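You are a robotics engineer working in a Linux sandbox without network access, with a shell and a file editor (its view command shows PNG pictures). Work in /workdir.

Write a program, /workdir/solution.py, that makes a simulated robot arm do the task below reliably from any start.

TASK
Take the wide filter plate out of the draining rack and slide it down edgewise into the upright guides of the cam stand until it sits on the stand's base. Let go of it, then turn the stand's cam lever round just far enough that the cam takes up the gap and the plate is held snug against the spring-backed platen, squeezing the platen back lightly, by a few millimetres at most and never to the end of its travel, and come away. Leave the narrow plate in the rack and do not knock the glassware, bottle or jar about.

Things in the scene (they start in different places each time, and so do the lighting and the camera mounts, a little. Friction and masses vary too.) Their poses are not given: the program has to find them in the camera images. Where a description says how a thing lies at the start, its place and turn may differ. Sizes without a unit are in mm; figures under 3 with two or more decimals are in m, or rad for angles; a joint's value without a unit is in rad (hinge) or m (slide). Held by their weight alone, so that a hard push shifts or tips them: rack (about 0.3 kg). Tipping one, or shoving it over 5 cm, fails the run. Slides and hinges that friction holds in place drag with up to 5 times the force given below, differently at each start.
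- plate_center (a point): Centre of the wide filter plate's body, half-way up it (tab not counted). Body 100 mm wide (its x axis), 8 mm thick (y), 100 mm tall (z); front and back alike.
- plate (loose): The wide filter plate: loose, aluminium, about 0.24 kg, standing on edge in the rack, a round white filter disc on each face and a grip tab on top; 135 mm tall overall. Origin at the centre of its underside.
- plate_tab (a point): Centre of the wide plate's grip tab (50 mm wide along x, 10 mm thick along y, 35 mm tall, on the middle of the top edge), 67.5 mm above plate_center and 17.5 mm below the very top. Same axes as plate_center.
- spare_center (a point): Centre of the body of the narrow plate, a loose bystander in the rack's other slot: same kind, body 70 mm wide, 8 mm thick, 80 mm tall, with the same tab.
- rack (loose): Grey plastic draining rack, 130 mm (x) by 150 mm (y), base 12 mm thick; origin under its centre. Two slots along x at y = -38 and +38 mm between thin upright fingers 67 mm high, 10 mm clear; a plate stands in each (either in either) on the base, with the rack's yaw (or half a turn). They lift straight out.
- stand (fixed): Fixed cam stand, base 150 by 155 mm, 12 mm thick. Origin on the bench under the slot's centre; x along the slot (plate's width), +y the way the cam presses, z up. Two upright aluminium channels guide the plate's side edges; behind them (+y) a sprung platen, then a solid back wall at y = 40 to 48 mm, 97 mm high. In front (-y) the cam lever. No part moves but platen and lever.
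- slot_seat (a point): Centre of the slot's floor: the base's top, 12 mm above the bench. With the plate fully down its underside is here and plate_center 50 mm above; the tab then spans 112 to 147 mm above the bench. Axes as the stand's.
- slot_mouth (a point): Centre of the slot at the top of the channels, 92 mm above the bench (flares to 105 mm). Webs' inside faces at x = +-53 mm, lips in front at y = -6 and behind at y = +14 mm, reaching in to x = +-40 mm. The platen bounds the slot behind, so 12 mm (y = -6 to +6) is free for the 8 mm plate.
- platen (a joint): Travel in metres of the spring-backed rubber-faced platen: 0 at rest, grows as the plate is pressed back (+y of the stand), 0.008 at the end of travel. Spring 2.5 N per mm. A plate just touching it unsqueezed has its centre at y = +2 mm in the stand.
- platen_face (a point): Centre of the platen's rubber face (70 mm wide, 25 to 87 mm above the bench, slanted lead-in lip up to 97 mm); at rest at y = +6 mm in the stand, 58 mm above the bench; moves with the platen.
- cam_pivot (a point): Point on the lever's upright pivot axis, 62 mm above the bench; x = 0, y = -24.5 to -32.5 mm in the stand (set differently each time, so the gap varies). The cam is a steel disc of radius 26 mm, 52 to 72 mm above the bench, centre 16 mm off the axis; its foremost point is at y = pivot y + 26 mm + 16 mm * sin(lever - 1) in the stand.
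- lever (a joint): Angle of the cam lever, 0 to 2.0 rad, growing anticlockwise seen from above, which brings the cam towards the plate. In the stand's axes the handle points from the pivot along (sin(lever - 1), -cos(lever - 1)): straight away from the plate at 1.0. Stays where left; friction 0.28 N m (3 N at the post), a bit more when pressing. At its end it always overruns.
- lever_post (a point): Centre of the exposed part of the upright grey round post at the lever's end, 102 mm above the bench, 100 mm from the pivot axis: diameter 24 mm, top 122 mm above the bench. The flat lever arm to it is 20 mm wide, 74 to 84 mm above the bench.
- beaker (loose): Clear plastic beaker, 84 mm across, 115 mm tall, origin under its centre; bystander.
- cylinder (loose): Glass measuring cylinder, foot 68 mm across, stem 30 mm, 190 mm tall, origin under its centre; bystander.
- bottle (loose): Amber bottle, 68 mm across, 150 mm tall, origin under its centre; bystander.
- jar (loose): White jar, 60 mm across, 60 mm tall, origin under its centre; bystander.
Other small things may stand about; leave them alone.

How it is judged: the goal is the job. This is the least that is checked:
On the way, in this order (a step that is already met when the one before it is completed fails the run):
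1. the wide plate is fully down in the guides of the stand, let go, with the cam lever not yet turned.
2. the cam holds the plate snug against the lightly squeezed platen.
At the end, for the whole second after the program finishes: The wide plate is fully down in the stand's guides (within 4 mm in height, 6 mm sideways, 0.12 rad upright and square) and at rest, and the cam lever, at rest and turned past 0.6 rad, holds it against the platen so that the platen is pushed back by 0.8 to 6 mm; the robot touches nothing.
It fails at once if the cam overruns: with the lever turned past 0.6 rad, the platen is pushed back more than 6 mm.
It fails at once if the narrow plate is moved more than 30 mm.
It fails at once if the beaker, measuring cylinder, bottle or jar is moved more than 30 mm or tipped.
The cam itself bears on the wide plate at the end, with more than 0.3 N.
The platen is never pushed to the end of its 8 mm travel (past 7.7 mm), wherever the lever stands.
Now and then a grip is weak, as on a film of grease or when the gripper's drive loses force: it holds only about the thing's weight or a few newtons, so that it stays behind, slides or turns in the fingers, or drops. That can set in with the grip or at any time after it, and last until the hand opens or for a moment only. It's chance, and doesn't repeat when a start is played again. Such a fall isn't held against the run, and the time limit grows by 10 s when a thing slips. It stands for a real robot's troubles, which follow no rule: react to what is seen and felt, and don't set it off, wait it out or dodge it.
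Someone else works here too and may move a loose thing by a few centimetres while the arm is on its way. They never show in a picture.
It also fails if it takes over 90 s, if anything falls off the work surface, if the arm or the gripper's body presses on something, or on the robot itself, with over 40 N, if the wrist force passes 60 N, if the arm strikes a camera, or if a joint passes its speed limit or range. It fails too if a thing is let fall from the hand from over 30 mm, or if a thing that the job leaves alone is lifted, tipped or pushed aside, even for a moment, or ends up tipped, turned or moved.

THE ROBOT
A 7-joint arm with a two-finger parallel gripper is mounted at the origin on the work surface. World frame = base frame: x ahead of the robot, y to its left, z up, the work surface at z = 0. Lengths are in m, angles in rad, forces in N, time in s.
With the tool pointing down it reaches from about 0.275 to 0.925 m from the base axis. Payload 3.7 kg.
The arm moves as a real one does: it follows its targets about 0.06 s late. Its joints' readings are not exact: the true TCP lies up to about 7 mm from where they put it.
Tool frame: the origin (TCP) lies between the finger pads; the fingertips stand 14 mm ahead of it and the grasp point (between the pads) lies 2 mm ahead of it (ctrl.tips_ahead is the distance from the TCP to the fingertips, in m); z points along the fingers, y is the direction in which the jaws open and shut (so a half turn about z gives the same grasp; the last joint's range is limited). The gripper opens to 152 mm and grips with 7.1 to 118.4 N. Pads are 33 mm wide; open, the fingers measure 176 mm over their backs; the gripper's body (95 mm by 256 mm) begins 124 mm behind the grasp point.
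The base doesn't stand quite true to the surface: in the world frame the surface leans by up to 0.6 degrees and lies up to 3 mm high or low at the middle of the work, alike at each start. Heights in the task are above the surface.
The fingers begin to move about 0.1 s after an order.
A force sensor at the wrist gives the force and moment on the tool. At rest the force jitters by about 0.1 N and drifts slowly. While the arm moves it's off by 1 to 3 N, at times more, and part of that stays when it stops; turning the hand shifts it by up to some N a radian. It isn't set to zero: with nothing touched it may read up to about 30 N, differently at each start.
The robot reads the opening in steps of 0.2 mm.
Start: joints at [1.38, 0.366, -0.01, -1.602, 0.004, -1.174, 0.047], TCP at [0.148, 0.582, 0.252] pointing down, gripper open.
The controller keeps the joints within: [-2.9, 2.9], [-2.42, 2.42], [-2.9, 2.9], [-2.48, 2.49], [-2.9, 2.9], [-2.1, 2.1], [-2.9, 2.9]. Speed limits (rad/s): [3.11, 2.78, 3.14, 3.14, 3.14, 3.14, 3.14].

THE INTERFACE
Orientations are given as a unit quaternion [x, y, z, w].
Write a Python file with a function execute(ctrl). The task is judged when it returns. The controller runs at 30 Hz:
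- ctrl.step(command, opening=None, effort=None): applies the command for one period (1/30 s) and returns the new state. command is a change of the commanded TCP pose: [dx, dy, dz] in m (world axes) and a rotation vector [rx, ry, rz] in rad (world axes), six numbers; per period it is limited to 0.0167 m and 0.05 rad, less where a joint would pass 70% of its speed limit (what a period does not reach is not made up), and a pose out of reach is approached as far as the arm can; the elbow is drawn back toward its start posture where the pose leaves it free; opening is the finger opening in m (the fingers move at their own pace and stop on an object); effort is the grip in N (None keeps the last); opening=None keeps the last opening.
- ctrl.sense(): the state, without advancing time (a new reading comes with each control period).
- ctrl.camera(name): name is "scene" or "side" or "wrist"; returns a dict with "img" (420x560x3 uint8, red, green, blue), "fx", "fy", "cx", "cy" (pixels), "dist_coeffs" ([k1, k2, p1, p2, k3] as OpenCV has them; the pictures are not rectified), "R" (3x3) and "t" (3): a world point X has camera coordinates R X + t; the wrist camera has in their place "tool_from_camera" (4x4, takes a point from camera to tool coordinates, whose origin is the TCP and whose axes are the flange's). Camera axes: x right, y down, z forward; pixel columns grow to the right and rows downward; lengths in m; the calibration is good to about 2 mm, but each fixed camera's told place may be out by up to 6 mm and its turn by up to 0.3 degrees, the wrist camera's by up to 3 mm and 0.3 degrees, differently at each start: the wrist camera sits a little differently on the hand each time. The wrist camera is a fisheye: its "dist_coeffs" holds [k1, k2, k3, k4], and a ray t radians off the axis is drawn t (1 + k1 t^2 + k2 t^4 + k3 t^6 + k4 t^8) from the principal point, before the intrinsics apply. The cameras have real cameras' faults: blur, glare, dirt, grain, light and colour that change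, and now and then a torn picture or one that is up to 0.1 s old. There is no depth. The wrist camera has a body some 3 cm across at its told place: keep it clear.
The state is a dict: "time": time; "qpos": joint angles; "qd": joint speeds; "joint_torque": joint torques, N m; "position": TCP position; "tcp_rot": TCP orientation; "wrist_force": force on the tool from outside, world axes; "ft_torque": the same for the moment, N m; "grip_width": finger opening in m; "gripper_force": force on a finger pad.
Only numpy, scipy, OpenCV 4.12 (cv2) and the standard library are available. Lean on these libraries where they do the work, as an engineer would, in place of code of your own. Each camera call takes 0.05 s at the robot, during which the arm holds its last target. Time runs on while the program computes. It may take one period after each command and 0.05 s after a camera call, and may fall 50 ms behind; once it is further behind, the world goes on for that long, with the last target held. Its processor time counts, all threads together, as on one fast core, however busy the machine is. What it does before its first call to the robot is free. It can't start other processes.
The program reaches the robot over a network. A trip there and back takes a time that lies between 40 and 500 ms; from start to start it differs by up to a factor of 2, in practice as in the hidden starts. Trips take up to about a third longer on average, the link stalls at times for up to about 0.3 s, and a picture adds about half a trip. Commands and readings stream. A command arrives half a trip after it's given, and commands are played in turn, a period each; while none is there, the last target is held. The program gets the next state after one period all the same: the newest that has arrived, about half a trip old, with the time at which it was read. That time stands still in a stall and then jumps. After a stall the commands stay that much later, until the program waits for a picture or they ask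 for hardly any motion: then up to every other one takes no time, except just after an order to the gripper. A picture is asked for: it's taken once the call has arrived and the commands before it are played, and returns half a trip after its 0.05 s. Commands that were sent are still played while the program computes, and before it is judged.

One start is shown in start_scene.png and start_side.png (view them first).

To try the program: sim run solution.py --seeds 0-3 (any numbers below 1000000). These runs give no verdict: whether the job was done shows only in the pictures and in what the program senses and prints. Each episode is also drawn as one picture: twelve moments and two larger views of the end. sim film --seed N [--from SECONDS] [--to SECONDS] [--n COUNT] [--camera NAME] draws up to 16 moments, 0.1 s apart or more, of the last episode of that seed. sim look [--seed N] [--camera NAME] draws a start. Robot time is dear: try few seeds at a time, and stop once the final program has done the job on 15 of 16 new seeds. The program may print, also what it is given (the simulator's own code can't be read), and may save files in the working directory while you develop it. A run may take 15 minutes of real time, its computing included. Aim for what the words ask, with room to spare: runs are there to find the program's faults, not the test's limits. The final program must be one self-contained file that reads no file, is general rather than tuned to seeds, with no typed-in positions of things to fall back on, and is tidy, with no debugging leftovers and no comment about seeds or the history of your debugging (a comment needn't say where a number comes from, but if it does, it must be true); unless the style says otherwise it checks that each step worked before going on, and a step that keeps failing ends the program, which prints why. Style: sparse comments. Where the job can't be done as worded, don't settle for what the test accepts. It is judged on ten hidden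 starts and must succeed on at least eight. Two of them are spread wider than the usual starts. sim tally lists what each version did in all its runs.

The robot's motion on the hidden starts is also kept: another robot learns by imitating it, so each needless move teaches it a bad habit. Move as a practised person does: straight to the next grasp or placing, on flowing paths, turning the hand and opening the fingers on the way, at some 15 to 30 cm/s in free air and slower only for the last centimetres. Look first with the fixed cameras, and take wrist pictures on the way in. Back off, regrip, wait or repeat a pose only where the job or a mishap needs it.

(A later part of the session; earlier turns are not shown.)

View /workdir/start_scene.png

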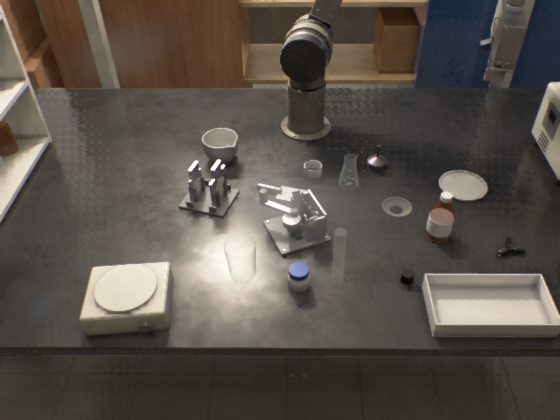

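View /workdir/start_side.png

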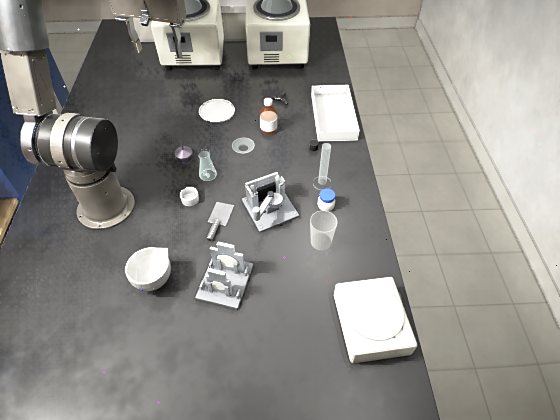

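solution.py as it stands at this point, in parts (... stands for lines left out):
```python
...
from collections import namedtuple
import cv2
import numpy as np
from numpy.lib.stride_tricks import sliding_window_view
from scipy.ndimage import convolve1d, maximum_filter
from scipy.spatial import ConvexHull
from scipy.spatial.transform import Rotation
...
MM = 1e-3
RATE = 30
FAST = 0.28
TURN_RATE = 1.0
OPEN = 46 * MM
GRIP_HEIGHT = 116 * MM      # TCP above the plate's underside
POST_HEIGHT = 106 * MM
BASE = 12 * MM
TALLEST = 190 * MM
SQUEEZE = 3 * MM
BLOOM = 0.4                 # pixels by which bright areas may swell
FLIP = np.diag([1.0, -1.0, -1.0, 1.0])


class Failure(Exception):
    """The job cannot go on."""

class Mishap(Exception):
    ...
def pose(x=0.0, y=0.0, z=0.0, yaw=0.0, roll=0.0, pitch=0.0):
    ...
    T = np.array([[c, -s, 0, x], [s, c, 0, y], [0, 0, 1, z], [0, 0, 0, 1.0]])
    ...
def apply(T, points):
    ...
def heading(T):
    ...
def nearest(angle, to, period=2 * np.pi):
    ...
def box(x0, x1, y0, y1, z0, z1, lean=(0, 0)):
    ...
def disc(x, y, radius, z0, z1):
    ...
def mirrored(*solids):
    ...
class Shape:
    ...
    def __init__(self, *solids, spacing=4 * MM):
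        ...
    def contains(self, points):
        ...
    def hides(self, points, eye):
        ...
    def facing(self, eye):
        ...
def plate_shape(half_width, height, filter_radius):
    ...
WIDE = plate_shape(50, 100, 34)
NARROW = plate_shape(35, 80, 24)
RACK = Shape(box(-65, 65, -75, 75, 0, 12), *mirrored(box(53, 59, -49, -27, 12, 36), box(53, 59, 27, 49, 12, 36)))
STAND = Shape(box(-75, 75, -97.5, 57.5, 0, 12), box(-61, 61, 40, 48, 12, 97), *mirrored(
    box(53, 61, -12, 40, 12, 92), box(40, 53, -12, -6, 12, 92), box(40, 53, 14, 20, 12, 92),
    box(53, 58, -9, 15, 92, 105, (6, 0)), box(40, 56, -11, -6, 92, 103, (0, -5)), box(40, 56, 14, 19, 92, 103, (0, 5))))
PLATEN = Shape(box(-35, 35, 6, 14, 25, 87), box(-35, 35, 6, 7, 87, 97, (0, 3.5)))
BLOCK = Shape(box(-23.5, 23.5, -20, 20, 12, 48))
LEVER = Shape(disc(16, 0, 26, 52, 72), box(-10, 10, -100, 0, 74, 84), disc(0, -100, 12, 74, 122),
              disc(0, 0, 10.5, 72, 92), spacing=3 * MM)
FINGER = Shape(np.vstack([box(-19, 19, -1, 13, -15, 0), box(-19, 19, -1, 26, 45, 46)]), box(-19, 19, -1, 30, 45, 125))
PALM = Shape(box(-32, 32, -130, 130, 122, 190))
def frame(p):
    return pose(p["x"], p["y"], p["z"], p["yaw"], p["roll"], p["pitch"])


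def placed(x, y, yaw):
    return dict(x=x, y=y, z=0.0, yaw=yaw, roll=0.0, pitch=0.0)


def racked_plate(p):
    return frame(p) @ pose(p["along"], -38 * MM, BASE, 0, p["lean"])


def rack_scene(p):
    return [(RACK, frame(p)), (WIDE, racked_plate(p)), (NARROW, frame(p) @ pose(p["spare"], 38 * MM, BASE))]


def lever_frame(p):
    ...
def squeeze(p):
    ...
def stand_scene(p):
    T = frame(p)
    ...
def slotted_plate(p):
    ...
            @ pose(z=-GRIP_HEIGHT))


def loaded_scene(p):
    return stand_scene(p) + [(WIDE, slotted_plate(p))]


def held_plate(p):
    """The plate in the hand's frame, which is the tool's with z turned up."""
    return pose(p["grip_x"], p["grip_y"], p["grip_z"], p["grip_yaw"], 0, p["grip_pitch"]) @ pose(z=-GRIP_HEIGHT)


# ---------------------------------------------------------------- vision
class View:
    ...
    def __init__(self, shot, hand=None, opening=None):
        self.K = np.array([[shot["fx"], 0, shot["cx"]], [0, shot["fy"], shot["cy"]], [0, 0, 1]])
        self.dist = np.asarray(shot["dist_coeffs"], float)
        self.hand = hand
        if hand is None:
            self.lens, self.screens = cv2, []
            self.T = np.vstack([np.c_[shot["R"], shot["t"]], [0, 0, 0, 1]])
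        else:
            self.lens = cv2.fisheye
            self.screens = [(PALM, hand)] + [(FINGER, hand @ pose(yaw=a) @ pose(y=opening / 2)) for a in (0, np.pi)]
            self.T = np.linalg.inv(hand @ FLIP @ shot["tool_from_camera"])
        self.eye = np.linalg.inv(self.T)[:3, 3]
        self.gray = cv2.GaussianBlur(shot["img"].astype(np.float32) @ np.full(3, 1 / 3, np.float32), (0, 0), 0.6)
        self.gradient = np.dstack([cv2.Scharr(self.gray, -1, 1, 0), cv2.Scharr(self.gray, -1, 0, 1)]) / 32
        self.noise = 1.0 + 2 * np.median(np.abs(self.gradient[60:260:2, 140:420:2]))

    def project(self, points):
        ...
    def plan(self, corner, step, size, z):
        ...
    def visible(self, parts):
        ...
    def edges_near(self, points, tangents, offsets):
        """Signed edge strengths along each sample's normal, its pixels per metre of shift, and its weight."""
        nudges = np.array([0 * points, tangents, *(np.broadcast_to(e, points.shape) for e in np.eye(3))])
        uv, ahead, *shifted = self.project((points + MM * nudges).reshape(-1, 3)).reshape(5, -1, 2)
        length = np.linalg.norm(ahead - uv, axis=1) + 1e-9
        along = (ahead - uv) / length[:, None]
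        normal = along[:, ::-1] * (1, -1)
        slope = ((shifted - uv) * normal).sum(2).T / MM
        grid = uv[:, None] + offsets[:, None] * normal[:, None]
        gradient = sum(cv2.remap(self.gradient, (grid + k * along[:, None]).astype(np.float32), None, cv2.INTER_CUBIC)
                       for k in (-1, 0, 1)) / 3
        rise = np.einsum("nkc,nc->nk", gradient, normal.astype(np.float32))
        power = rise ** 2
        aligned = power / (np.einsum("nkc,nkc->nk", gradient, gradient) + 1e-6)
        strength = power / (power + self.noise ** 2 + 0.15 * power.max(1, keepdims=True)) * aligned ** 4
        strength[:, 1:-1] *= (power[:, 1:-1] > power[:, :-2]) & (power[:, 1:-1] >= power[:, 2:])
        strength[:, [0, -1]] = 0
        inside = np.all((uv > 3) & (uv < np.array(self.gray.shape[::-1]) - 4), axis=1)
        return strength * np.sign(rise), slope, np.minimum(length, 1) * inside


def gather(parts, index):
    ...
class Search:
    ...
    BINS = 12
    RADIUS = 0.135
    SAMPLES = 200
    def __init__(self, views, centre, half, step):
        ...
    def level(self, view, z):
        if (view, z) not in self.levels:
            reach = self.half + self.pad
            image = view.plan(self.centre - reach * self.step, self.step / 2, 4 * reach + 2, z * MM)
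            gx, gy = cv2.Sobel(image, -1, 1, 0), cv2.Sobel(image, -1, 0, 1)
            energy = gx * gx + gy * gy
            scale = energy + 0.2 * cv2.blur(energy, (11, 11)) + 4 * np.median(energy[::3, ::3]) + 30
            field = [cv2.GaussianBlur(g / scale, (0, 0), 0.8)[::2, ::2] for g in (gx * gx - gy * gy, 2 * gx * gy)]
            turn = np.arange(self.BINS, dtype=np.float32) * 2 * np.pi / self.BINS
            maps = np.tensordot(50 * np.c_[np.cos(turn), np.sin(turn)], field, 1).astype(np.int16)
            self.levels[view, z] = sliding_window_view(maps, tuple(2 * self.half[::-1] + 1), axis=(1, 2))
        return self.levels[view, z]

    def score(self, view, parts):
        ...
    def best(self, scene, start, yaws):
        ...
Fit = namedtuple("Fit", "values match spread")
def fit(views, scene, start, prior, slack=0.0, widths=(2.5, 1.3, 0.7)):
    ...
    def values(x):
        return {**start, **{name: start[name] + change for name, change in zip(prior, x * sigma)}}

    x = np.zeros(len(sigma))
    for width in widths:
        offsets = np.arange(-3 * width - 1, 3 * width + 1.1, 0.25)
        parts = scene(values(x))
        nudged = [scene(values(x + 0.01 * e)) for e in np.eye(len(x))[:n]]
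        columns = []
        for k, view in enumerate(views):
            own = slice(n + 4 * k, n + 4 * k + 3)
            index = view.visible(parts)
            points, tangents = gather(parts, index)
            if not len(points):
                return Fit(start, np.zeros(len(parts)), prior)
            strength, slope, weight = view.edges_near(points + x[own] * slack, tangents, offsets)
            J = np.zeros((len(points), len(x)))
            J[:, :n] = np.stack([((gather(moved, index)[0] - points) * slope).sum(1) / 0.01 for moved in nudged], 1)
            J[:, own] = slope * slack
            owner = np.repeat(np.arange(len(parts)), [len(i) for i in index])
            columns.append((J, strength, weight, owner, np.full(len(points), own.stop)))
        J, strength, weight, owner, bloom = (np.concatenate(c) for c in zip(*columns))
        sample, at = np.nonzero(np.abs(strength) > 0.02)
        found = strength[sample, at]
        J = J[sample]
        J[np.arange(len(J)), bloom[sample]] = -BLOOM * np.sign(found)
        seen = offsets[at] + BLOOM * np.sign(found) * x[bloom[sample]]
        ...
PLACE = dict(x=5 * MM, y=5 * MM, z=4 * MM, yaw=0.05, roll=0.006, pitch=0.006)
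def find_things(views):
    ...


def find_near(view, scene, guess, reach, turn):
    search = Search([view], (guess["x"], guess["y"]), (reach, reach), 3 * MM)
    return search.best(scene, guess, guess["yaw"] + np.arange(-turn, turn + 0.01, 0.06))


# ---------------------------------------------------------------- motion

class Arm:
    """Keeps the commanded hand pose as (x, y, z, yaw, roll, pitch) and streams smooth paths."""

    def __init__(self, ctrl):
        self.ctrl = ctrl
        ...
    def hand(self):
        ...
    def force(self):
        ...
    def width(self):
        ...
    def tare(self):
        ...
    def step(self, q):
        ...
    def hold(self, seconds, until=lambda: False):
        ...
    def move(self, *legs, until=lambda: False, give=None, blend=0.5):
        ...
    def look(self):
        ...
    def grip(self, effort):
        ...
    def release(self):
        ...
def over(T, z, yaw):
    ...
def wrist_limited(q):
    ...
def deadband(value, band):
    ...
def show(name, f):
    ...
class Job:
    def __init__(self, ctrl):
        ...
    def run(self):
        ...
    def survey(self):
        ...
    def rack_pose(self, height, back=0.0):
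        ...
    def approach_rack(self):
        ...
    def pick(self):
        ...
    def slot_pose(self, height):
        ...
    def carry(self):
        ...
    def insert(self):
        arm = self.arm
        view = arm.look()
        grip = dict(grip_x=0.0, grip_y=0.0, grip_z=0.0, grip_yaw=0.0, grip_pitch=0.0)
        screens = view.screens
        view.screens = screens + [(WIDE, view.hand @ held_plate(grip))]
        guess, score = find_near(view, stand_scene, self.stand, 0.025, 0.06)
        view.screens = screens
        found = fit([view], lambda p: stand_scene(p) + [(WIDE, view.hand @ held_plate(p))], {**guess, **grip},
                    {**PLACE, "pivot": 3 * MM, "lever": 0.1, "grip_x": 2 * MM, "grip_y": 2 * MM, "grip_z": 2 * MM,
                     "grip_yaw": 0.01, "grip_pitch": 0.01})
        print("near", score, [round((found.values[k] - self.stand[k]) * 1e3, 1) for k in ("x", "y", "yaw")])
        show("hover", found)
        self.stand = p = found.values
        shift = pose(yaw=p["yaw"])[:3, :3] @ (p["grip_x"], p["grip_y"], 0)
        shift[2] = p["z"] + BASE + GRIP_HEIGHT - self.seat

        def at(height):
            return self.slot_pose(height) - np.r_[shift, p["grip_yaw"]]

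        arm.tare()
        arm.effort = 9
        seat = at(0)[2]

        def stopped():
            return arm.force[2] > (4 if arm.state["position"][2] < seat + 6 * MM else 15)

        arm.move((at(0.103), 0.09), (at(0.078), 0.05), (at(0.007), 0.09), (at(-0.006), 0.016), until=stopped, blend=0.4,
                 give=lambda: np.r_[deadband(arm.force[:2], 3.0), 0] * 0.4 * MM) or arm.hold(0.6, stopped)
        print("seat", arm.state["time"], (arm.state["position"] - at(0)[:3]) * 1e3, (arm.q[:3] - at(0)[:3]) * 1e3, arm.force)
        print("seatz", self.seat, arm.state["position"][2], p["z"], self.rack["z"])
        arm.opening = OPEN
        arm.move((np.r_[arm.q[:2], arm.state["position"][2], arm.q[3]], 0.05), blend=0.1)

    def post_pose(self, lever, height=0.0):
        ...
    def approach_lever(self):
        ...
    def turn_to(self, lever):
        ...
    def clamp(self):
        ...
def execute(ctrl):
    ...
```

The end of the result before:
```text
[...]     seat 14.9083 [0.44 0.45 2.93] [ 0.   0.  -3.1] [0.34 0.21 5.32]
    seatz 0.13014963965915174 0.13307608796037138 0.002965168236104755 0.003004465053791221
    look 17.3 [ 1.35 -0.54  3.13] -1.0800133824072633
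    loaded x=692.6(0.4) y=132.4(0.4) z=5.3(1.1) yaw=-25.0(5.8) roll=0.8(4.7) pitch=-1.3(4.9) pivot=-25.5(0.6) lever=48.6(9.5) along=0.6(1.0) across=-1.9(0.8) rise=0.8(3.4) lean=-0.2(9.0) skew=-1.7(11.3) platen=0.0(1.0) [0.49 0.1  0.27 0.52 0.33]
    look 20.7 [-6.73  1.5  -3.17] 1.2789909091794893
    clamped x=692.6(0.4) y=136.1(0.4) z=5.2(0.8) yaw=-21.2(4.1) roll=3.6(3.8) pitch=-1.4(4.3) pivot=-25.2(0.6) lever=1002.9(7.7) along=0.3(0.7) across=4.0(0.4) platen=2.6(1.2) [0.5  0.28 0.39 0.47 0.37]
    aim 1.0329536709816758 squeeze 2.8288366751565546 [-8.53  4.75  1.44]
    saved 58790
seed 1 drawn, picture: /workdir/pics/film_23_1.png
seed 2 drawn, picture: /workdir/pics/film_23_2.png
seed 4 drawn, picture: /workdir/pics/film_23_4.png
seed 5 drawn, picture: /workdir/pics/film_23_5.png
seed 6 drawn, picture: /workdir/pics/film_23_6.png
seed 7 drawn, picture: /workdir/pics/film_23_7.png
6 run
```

```bash
cd /workdir; python3 rv.py 07390 99337 33405 06462
```

View /workdir/pics/z.png

View /workdir/pics/z2.png

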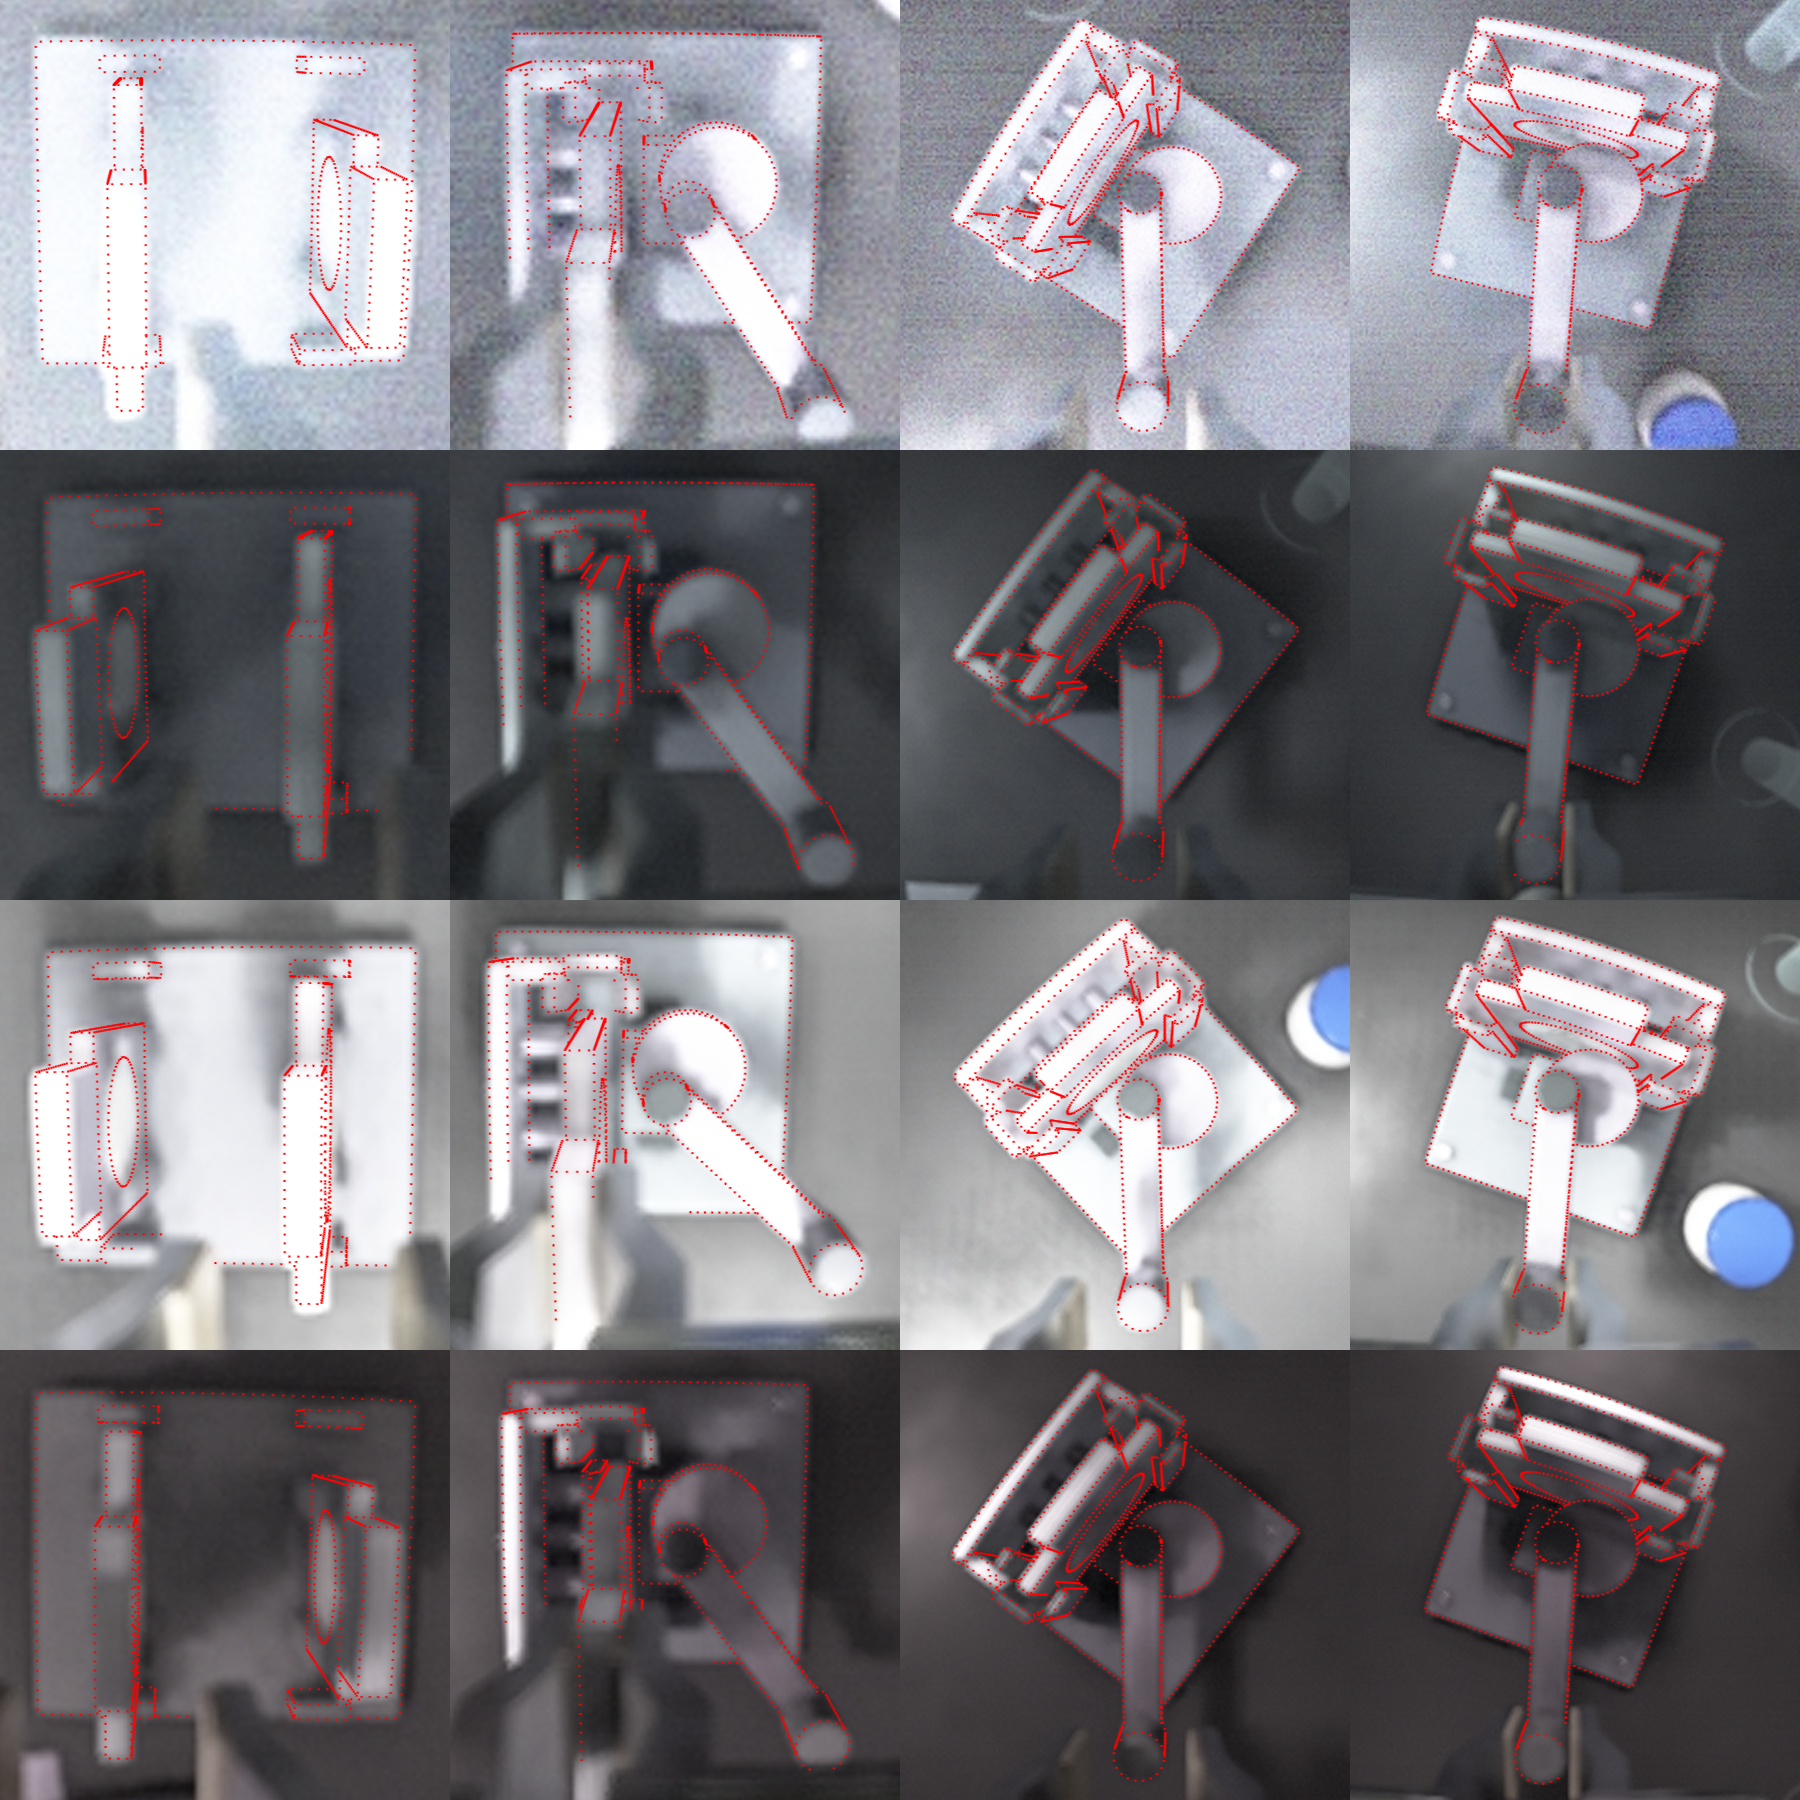

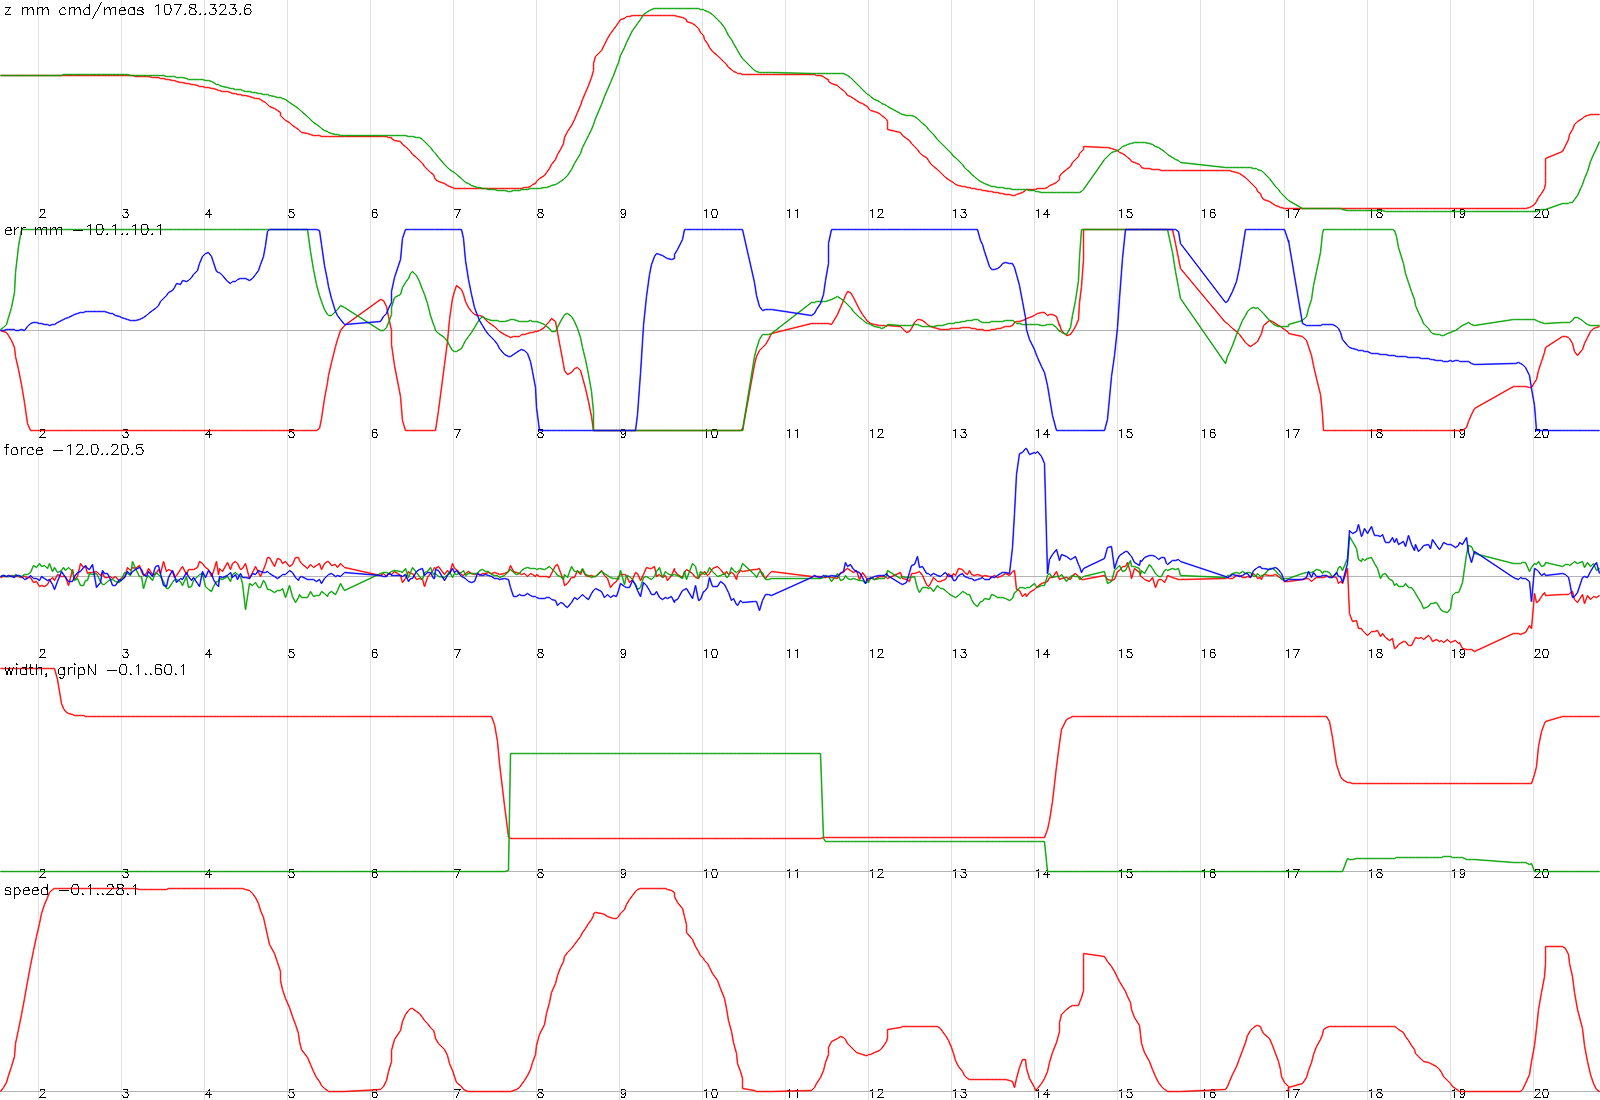

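```bash
cd /workdir; cat > ev.py <<'E'
import sys,glob,pickle,importlib,numpy as np,cv2,time
from multiprocessing import Pool
np.set_printoptions(precision=1,suppress=True,linewidth=190)
src=open('solution.py').read()
def degrade(shot,k,rng):
    if k==0:return shot
    im=shot['img']/255.;lin=im**2.2;m=np.percentile(lin[80:240,200:350],60)
    if k==1: lin=cv2.GaussianBlur(lin,(0,0),.7)*max(1,1.0/m);n=5
    if k==2: lin=cv2.GaussianBlur(lin,(0,0),.7)*max(1,1.8/m)+.05;n=7
    if k==3: lin=cv2.GaussianBlur(lin,(0,0),1.)*.03/m;n=4
    o=np.clip(lin,0,9)**(1/2.2)*255+cv2.GaussianBlur(rng.normal(0,n*1.6,im.shape),(0,0),.5)
    return {**shot,'img':o.clip(0,255).astype('uint8')}
def one(a):
    f,edits=a;s=src
    for x,y in edits:
        assert x in s,x
        s=s.replace(x,y)
    N={};exec(s,N);g=type('G',(),N);R=pickle.load(open(f,'rb'));rng=np.random.default_rng(1)
    F=[x for x in R['fits'] if R['shots'][x['views'][0]][1] is not None]
    last={x['views'][0]:x for x in F};F=list(last.values())
    if len(F)!=4:return None
    out=[]
    for k in (0,1,2,3):
        V=[N['View'](degrade(R['shots'][x['views'][0]][0],k,rng),*R['shots'][x['views'][0]][1:]) for x in F]
        j=lambda p,s=.004:{**p,'x':p['x']+rng.normal(0,s),'y':p['y']+rng.normal(0,s),'z':.002,'roll':0,'pitch':0,'yaw':p['yaw']+rng.normal(0,.012)}
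        r=N['see_rack'](V[0],{**j(F[0]['values'],.01),'along':0,'lean':0,'spare':0});tab=N['racked_plate'](r.values)@[0,0,.116,1];tab=np.linalg.inv(V[0].hand)@tab
        h=N['see_hover'](V[1],{**j(F[1]['values'],.006),'pivot':-.0285,'lever':.15,'platen':0});p=h.values
        rel=np.linalg.inv(N['frame'](p))@V[1].hand@N['held_plate'](p)
        l=N['see_loaded'](V[2],{**j(F[2]['values'],.002),'pivot':p['pivot'],'lever':p['lever'],'platen':0})
        c=N['see_clamped'](V[3],{**j(F[3]['values'],.002),'pivot':l.values['pivot'],'lever':F[3]['values']['lever']+rng.normal(0,.03)});q=c.values
        out.append(np.r_[tab[:3],r.values['yaw']/10,rel[:2,3],p['pivot'],l.values['pivot'],l.values['rise'],q['pivot'],N['squeeze'](q),q['across']-.002,r.match[0]/10,r.match[1]/10,h.match[0]/10,h.match[-1]/10,l.match[-1]/10,c.match[-1]/10]*1e3)
    return np.array(out)
def run(name,edits=(),verbose=False):
    fs=sorted(glob.glob('data/r_*'))
    with Pool(4) as P:O=P.map(one,[(f,edits) for f in fs])
    if verbose:
        for f,o in zip(fs,O):
            if o is not None: print(f);print(o)
    O=np.array([o for o in O if o is not None]);E=(O[:,1:]-O[:,:1])[:,:,:12].reshape(-1,12)
    print(f'{name:12s} rms',np.sqrt((E**2).mean(0)),'\n             max',np.abs(E).max(0),'cam-plate %.2f±%.2f'%((O[:,:,10]-O[:,:,11]).mean(),(O[:,:,10]-O[:,:,11]).std()),'piv l-c %.2f±%.2f'%((O[:,:,7]-O[:,:,9]).mean(),(O[:,:,7]-O[:,:,9]).std()))
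if __name__=='__main__':
    print('tabx taby tabz yaw*.1 relx rely pivH pivL rise pivC sqCam sqPlate')
    run('base',verbose=len(sys.argv)>1)
E
python3 - <<'E'
s=open('solution.py').read()
s=s.replace('''# ---------------------------------------------------------------- motion''','''def see_rack(view, rack):
    guess, _ = find_near(view, rack_scene, rack, 0.07, 0.3)
    return fit([view], rack_scene, guess, {**PLACE, "along": 2 * MM, "lean": 0.01, "spare": 6 * MM})


def see_hover(view, stand):
    grip = dict(grip_x=0.0, grip_y=0.0, grip_z=0.0, grip_yaw=0.0, grip_pitch=0.0)
    screens = view.screens
    view.screens = screens + [(WIDE, view.hand @ held_plate(grip))]
    guess, score = find_near(view, stand_scene, stand, 0.025, 0.06)
    view.screens = screens
    return fit([view], lambda p: stand_scene(p) + [(WIDE, view.hand @ held_plate(p))], {**guess, **grip},
               {**PLACE, "pivot": 3 * MM, "lever": 0.1, "grip_x": 2 * MM, "grip_y": 2 * MM, "grip_z": 2 * MM,
                "grip_yaw": 0.01, "grip_pitch": 0.01})


def see_loaded(view, stand):
    guess = {**stand, "along": 0.0, "across": 0.0, "rise": 0.0, "lean": 0.0, "skew": 0.0}
    return fit([view], loaded_scene, guess, {**PLACE, "pivot": 3 * MM, "lever": 0.05, "along": 2 * MM, "across": 3 * MM,
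                                             "rise": 4 * MM, "lean": 0.02, "skew": 0.02}, widths=(4, 2.5, 1.3, 0.7))


def see_clamped(view, stand):
    s = squeeze(stand)
    guess = {**stand, "platen": s, "across": 2 * MM + s, "lean": 0.0, "skew": 0.0, "rise": 0.0}
    return fit([view], loaded_scene, guess, {**PLACE, "pivot": 2 * MM, "lever": 0.05, "along": 2 * MM, "across": 3 * MM,
                                             "platen": 3 * MM}, widths=(4, 2.5, 1.3, 0.7))


# ---------------------------------------------------------------- motion''')
open('solution.py','w').write(s)
E
export OMP_NUM_THREADS=1; time python3 ev.py v
```

```text
tabx taby tabz yaw*.1 relx rely pivH pivL rise pivC sqCam sqPlate
data/r_06462.pkl
[[ 30.8  -1.4 -57.3 269.3  -8.5  -4.4 -30.4 -29.9   1.9 -31.    1.7   2.6  47.4  40.   55.8  27.6  43.6  44.3]
 [ 31.1  -5.7 -56.6 271.3  -8.9  -5.5 -29.5 -30.9   0.4 -30.3   2.3   1.4  17.2  39.4  23.4  22.2  17.2  10.7]
 [ 42.9  -5.1 -57.6 269.1  -7.6  -3.7 -27.3 -27.3  -1.6 -28.4   4.    4.3  18.6   5.7  22.8  16.5   7.1   4.9]
 [ 31.1  -1.  -56.8 269.2  -8.4  -4.1 -30.  -29.8   2.  -30.9   1.8   2.5  39.7  32.9  46.6  24.3  42.   39.8]]
data/r_07390.pkl
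[[  22.   -10.3  -56.6 -294.8    1.     3.4  -28.5  -28.1    1.   -28.8    1.9    2.9   45.6   32.1   55.8   29.6   35.4   32.9]
 [  24.2  -14.3  -58.1 -297.2    0.3    2.1  -27.8  -27.4    0.8  -28.9    1.9    3.2   17.3    1.4   36.9   14.4   14.1   19.1]
 [ -37.8   53.2  -57.8 -295.6  -15.7   18.1  -28.5  -27.9   -0.4  -28.7    2.2    1.8    0.1    0.8   10.5    1.2    9.     5.3]
 [  22.2  -10.4  -54.3 -295.4    0.7    3.3  -28.6  -28.1    0.1  -28.8    2.1    3.    28.8   15.6   43.1   26.7   21.5   23.7]]
data/r_33405.pkl
[[ 31.1   0.7 -59.  -43.3  -9.8  -0.3 -29.9 -29.6   1.8 -30.2   1.9   2.6  48.6  34.9  51.4  29.2  32.6  35.5]
 [ 31.8   1.2 -53.9 -42.6 -11.    0.2 -28.5 -30.1   1.1 -29.5   2.5   3.   37.9   7.9  27.9   4.8  15.2  23.9]
 [-25.8 -30.4 -58.4 -19.9 -21.3 -11.1 -28.6 -28.7   0.1 -29.    3.    2.7   0.7   0.   15.7   1.6   1.9   6.7]
 [ 31.5   0.  -57.7 -42.4  -9.8   0.  -29.5 -30.   -0.1 -30.2   1.8   2.3  37.2  26.3  42.7  26.9  19.5  24.8]]
data/r_36740.pkl
[[ 11.8  -5.4 -63.  266.   -7.9   0.1 -26.8 -26.8   0.4 -26.9   1.7   3.   41.4  49.8  41.3  26.5  20.1  25.7]
 [ 11.7  -6.1 -59.4 265.6  -8.    0.9 -26.8 -27.5   0.5 -27.3   1.3   2.7  29.9  38.1  27.3  24.3  13.7  12.2]
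 [ 13.   -3.3 -61.1 265.4 -24.2  13.6 -28.6 -29.3  -0.9 -29.2  -0.9  -0.7  34.    0.3  10.   12.7  17.2   5.5]
 [  9.4  -3.  -63.2 265.4  -7.4   0.7 -26.9 -26.9   0.7 -27.    1.6   2.9  28.8  25.5  30.7  22.8  14.5  13.9]]
data/r_58790.pkl
[[ 31.4  -5.1 -56.8 -27.5  -6.3   5.6 -26.1 -25.6   0.8 -25.3   2.7   1.9  51.9  68.4  54.1  25.5  33.5  38.3]
 [ 33.7  -7.5 -58.9 -27.9  -7.    4.2 -26.9 -26.   -0.8 -25.9   2.1   0.2  27.2  44.1  33.7  18.5  20.1  21.1]
 [ 27.9  -9.4 -59.7 -27.9  -9.9   6.8 -28.9 -27.1   0.9 -25.8   2.1   1.6  21.6  34.5  20.5  14.9  14.2  12.6]
 [ 31.5  -5.3 -56.3 -27.5  -6.2   5.  -26.  -26.1   0.3 -25.6   2.5   2.   38.1  64.9  49.4  25.9  29.   29.3]]
data/r_93866.pkl
[[ 20.8 -11.8 -57.  284.2   1.4   8.3 -27.6 -27.4   1.3 -27.7   1.4   2.3  54.4  45.7  54.4  30.2  39.7  33.8]
 [ 22.4 -14.3 -57.1 283.4  -0.4   5.4 -27.8 -28.9   0.4 -28.6   0.4   1.5  24.9  17.7  41.1  22.5  21.    8.3]
 [-52.   34.4 -57.8 288.8  -1.   13.  -27.5 -24.9   0.7 -25.1   4.    3.9   1.3   0.    8.6   2.1   3.7   0. ]
 [ 20.7 -12.1 -56.2 284.3   1.6   7.2 -27.8 -27.7   0.4 -27.7   1.5   1.9  38.8  38.5  44.6  28.5  34.5  25.2]]
data/r_94717.pkl
[[ -0.7  -2.6 -61.1  33.   -1.5  -2.9 -29.1 -29.5   1.3 -29.5   2.4   2.3  56.   55.9  57.4  33.2  37.2  43.6]
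 [ 17.1 -17.6 -61.3  43.6  -4.   -7.1 -27.1 -27.9  -1.4 -29.3   2.5   3.   21.4  28.   33.8  21.2  19.2  21.3]
 [ 22.7 -36.2 -62.   54.7   5.4  -5.9 -27.8 -24.9  -0.8 -26.6   5.1   4.5   1.3  10.1   5.4   3.7   9.2   7.3]
 [ -0.7  -2.4 -60.9  33.1  -1.7  -2.8 -29.2 -29.6   0.8 -28.9   3.    2.3  48.5  47.4  51.3  28.4  30.1  35.2]]
data/r_99337.pkl
[[ 21.5  -1.7 -55.    4.8  -1.2  -3.9 -29.3 -29.4   1.5 -29.8   1.8   2.1  52.6  44.6  58.4  24.1  45.1  43.1]
 [ 23.2  -4.9 -58.6   4.5  -2.5  -2.9 -28.  -30.5   0.9 -30.1   1.5   0.   36.8  36.4  35.9  19.7  26.1   6.5]
 [ 31.3 -39.8 -58.7   8.4  -4.5  -1.9 -26.9 -26.8  -0.8 -28.3   3.2   3.   10.6  27.2  24.1  18.   10.5   6.7]
 [ 21.3  -1.7 -55.4   4.7  -1.4  -1.6 -29.2 -29.5   1.7 -30.5   1.1   2.1  40.4  41.4  51.1  21.7  40.9  37.2]]
base         rms [23.5 20.5  2.   7.   5.7  5.   1.3  1.6  1.4  1.2  1.2  1.2] 
             max [72.8 63.5  5.1 23.4 16.7 14.7  3.   4.5  3.5  2.9  2.7  3.7] cam-plate -0.22±0.82 piv l-c 0.30±0.72

real	0m5.432s
user	0m18.268s
sys	0m1.047s
```

```bash
cd /workdir; sed -i 's#max(1,1.8/m)+.05;n=7#max(1,.65/m)+.05;n=7#' ev.py; cat > ev2.py <<'E'
from ev import *
print('tabx taby tabz yaw*.1 relx rely pivH pivL rise pivC sqCam sqPlate')
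run('base')
floor=[("self.noise = 1.0 + 2 * np.median(np.abs(self.gradient[60:260:2, 140:420:2]))","mid=np.s_[60:260:2,140:420:2];self.noise = 0.3 + 2 * np.median(np.abs(self.gradient[mid][self.gray[mid]<=max(240,np.percentile(self.gray[mid],10))]))"),("[::3, ::3]) + 30","[::3, ::3]) + 30*view.noise**2/2")]
run('floor',floor)
tone=[('shot["img"].astype(np.float32) @','np.float32(np.arange(256)+60*(np.arange(256)/255)**12)[shot["img"]] @'),("max(240,","max(270,")]
run('tone',floor+tone)
run('bloom.8',floor+[("BLOOM = 0.4 ","BLOOM = 0.8 ")])
sat=[("        return strength * np.sign(rise), slope,","        white=cv2.remap(self.white,grid.astype(np.float32),None,cv2.INTER_LINEAR)\n        return strength * np.sign(rise), offsets+SW*np.sign(rise)*white, slope,"),
 ("        self.gradient =","        self.white=cv2.dilate(np.clip((self.gray-240)/12,0,1),cv2.getStructuringElement(cv2.MORPH_ELLIPSE,(7,7)))\n        self.gradient ="),
 ("strength, slope, weight = view","strength, where, slope, weight = view"),("columns.append((J, strength,","columns.append((J, strength, where,"),("J, strength, weight, owner, bloom =","J, strength, where, weight, owner, bloom ="),("seen = offsets[at]","seen = where[sample,at]")]
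for sw in(.7,1.2):run(f'sat{sw}',floor+sat+[("MM = 1e-3",f"MM = 1e-3;SW={sw}")])
pol=[("            J = np.zeros((len(points), len(x)))","""            out=np.vstack([((sh.n1[i]+sh.n2[i])*(1,1,0)*(np.maximum(sh.n1[i,2],sh.n2[i,2])>.9)[:,None]*(sh in (WIDE,NARROW,RACK,STAND)))@T[:3,:3].T for (sh,T),i in zip(parts,index)])
            d=np.sign((out*slope).sum(1))[:,None]
            strength=strength*np.where(d==0,PN,np.where(d*strength<0,1,PO))
            J = np.zeros((len(points), len(x)))""")]
for pn,po in((1,.3),(.6,.2),(1,0)):run(f'pol{pn,po}',floor+sat+pol+[("MM = 1e-3",f"MM = 1e-3;SW=.9;PN={pn};PO={po}")])
run('along',floor+sat+pol+[("MM = 1e-3",f"MM = 1e-3;SW=.9;PN=1;PO=.3"),("for k in (-1, 0, 1)) / 3","for k in (-3,-1.5, 0, 1.5,3)) / 5")])
E
export OMP_NUM_THREADS=1; python3 ev2.py
```

```text
tabx taby tabz yaw*.1 relx rely pivH pivL rise pivC sqCam sqPlate
base         rms [3.8 3.6 2.4 2.3 0.9 1.5 0.7 0.9 1.  0.4 0.5 0.7] 
             max [17.8 15.1  6.1 10.6  2.4  4.2  1.9  2.3  2.7  0.8  1.   2.1] cam-plate -0.55±0.92 piv l-c 0.14±0.67
floor        rms [3.9 3.7 2.4 2.4 0.9 1.5 0.7 0.9 1.  0.5 0.5 0.6] 
             max [18.1 15.1  6.3 10.9  2.4  3.9  2.1  2.3  2.5  0.8  1.   1.7] cam-plate -0.60±0.86 piv l-c 0.15±0.66
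tone         rms [4.  3.6 2.4 2.6 0.9 1.4 0.7 1.  0.9 0.6 0.6 0.6] 
             max [18.4 15.1  6.1 11.6  2.2  3.2  1.1  2.4  2.4  1.6  1.7  1.3] cam-plate -0.72±0.83 piv l-c 0.05±0.68
bloom.8      rms [4.2 4.  2.  2.3 1.8 2.2 1.2 0.9 1.2 0.5 0.5 0.6] 
             max [17.6 15.   5.8 10.4  5.7  9.3  3.1  2.1  2.8  1.1  1.1  1.3] cam-plate -0.73±0.78 piv l-c 0.27±0.71
sat0.7       rms [3.5 3.1 2.1 2.5 0.8 1.2 1.  0.8 0.7 0.4 0.4 0.5] 
             max [17.1 13.8  5.4 12.   2.1  2.8  2.8  1.7  1.5  0.8  0.9  1. ] cam-plate -0.68±0.69 piv l-c 0.19±0.59
sat1.2       rms [3.3 2.9 1.6 2.3 0.8 1.1 1.2 0.9 0.7 0.6 0.5 0.4] 
             max [16.  13.7  3.4 10.7  2.1  2.3  2.   2.1  1.3  1.3  1.2  0.8] cam-plate -0.58±0.61 piv l-c 0.13±0.69
pol(1, 0.3)  rms [3.7 3.1 1.6 3.1 0.8 1.1 1.1 1.  0.7 0.6 0.6 0.5] 
             max [18.  14.3  4.  14.8  2.2  2.5  2.4  2.1  1.3  1.7  1.8  1.1] cam-plate -0.63±0.67 piv l-c 0.14±0.68
pol(0.6, 0.2) rms [3.7 3.1 1.8 2.9 0.6 1.1 0.8 1.  0.7 0.6 0.6 0.5] 
             max [17.8 14.2  4.8 14.1  1.7  2.3  1.8  2.9  1.5  1.3  1.2  1.4] cam-plate -0.62±0.59 piv l-c 0.13±0.54
pol(1, 0)    rms [3.8 3.1 1.6 3.2 0.8 1.1 1.1 0.9 0.7 0.6 0.6 0.5] 
             max [18.2 14.5  3.7 15.3  2.1  2.6  2.4  2.1  1.3  1.7  1.8  1. ] cam-plate -0.62±0.68 piv l-c 0.15±0.69
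along        rms [3.7 3.1 1.7 3.1 0.7 1.  1.2 0.9 0.7 0.6 0.6 0.5] 
             max [17.9 14.3  4.5 14.9  1.9  2.4  2.7  2.   1.6  1.6  1.7  1.2] cam-plate -0.57±0.68 piv l-c 0.12±0.63
```

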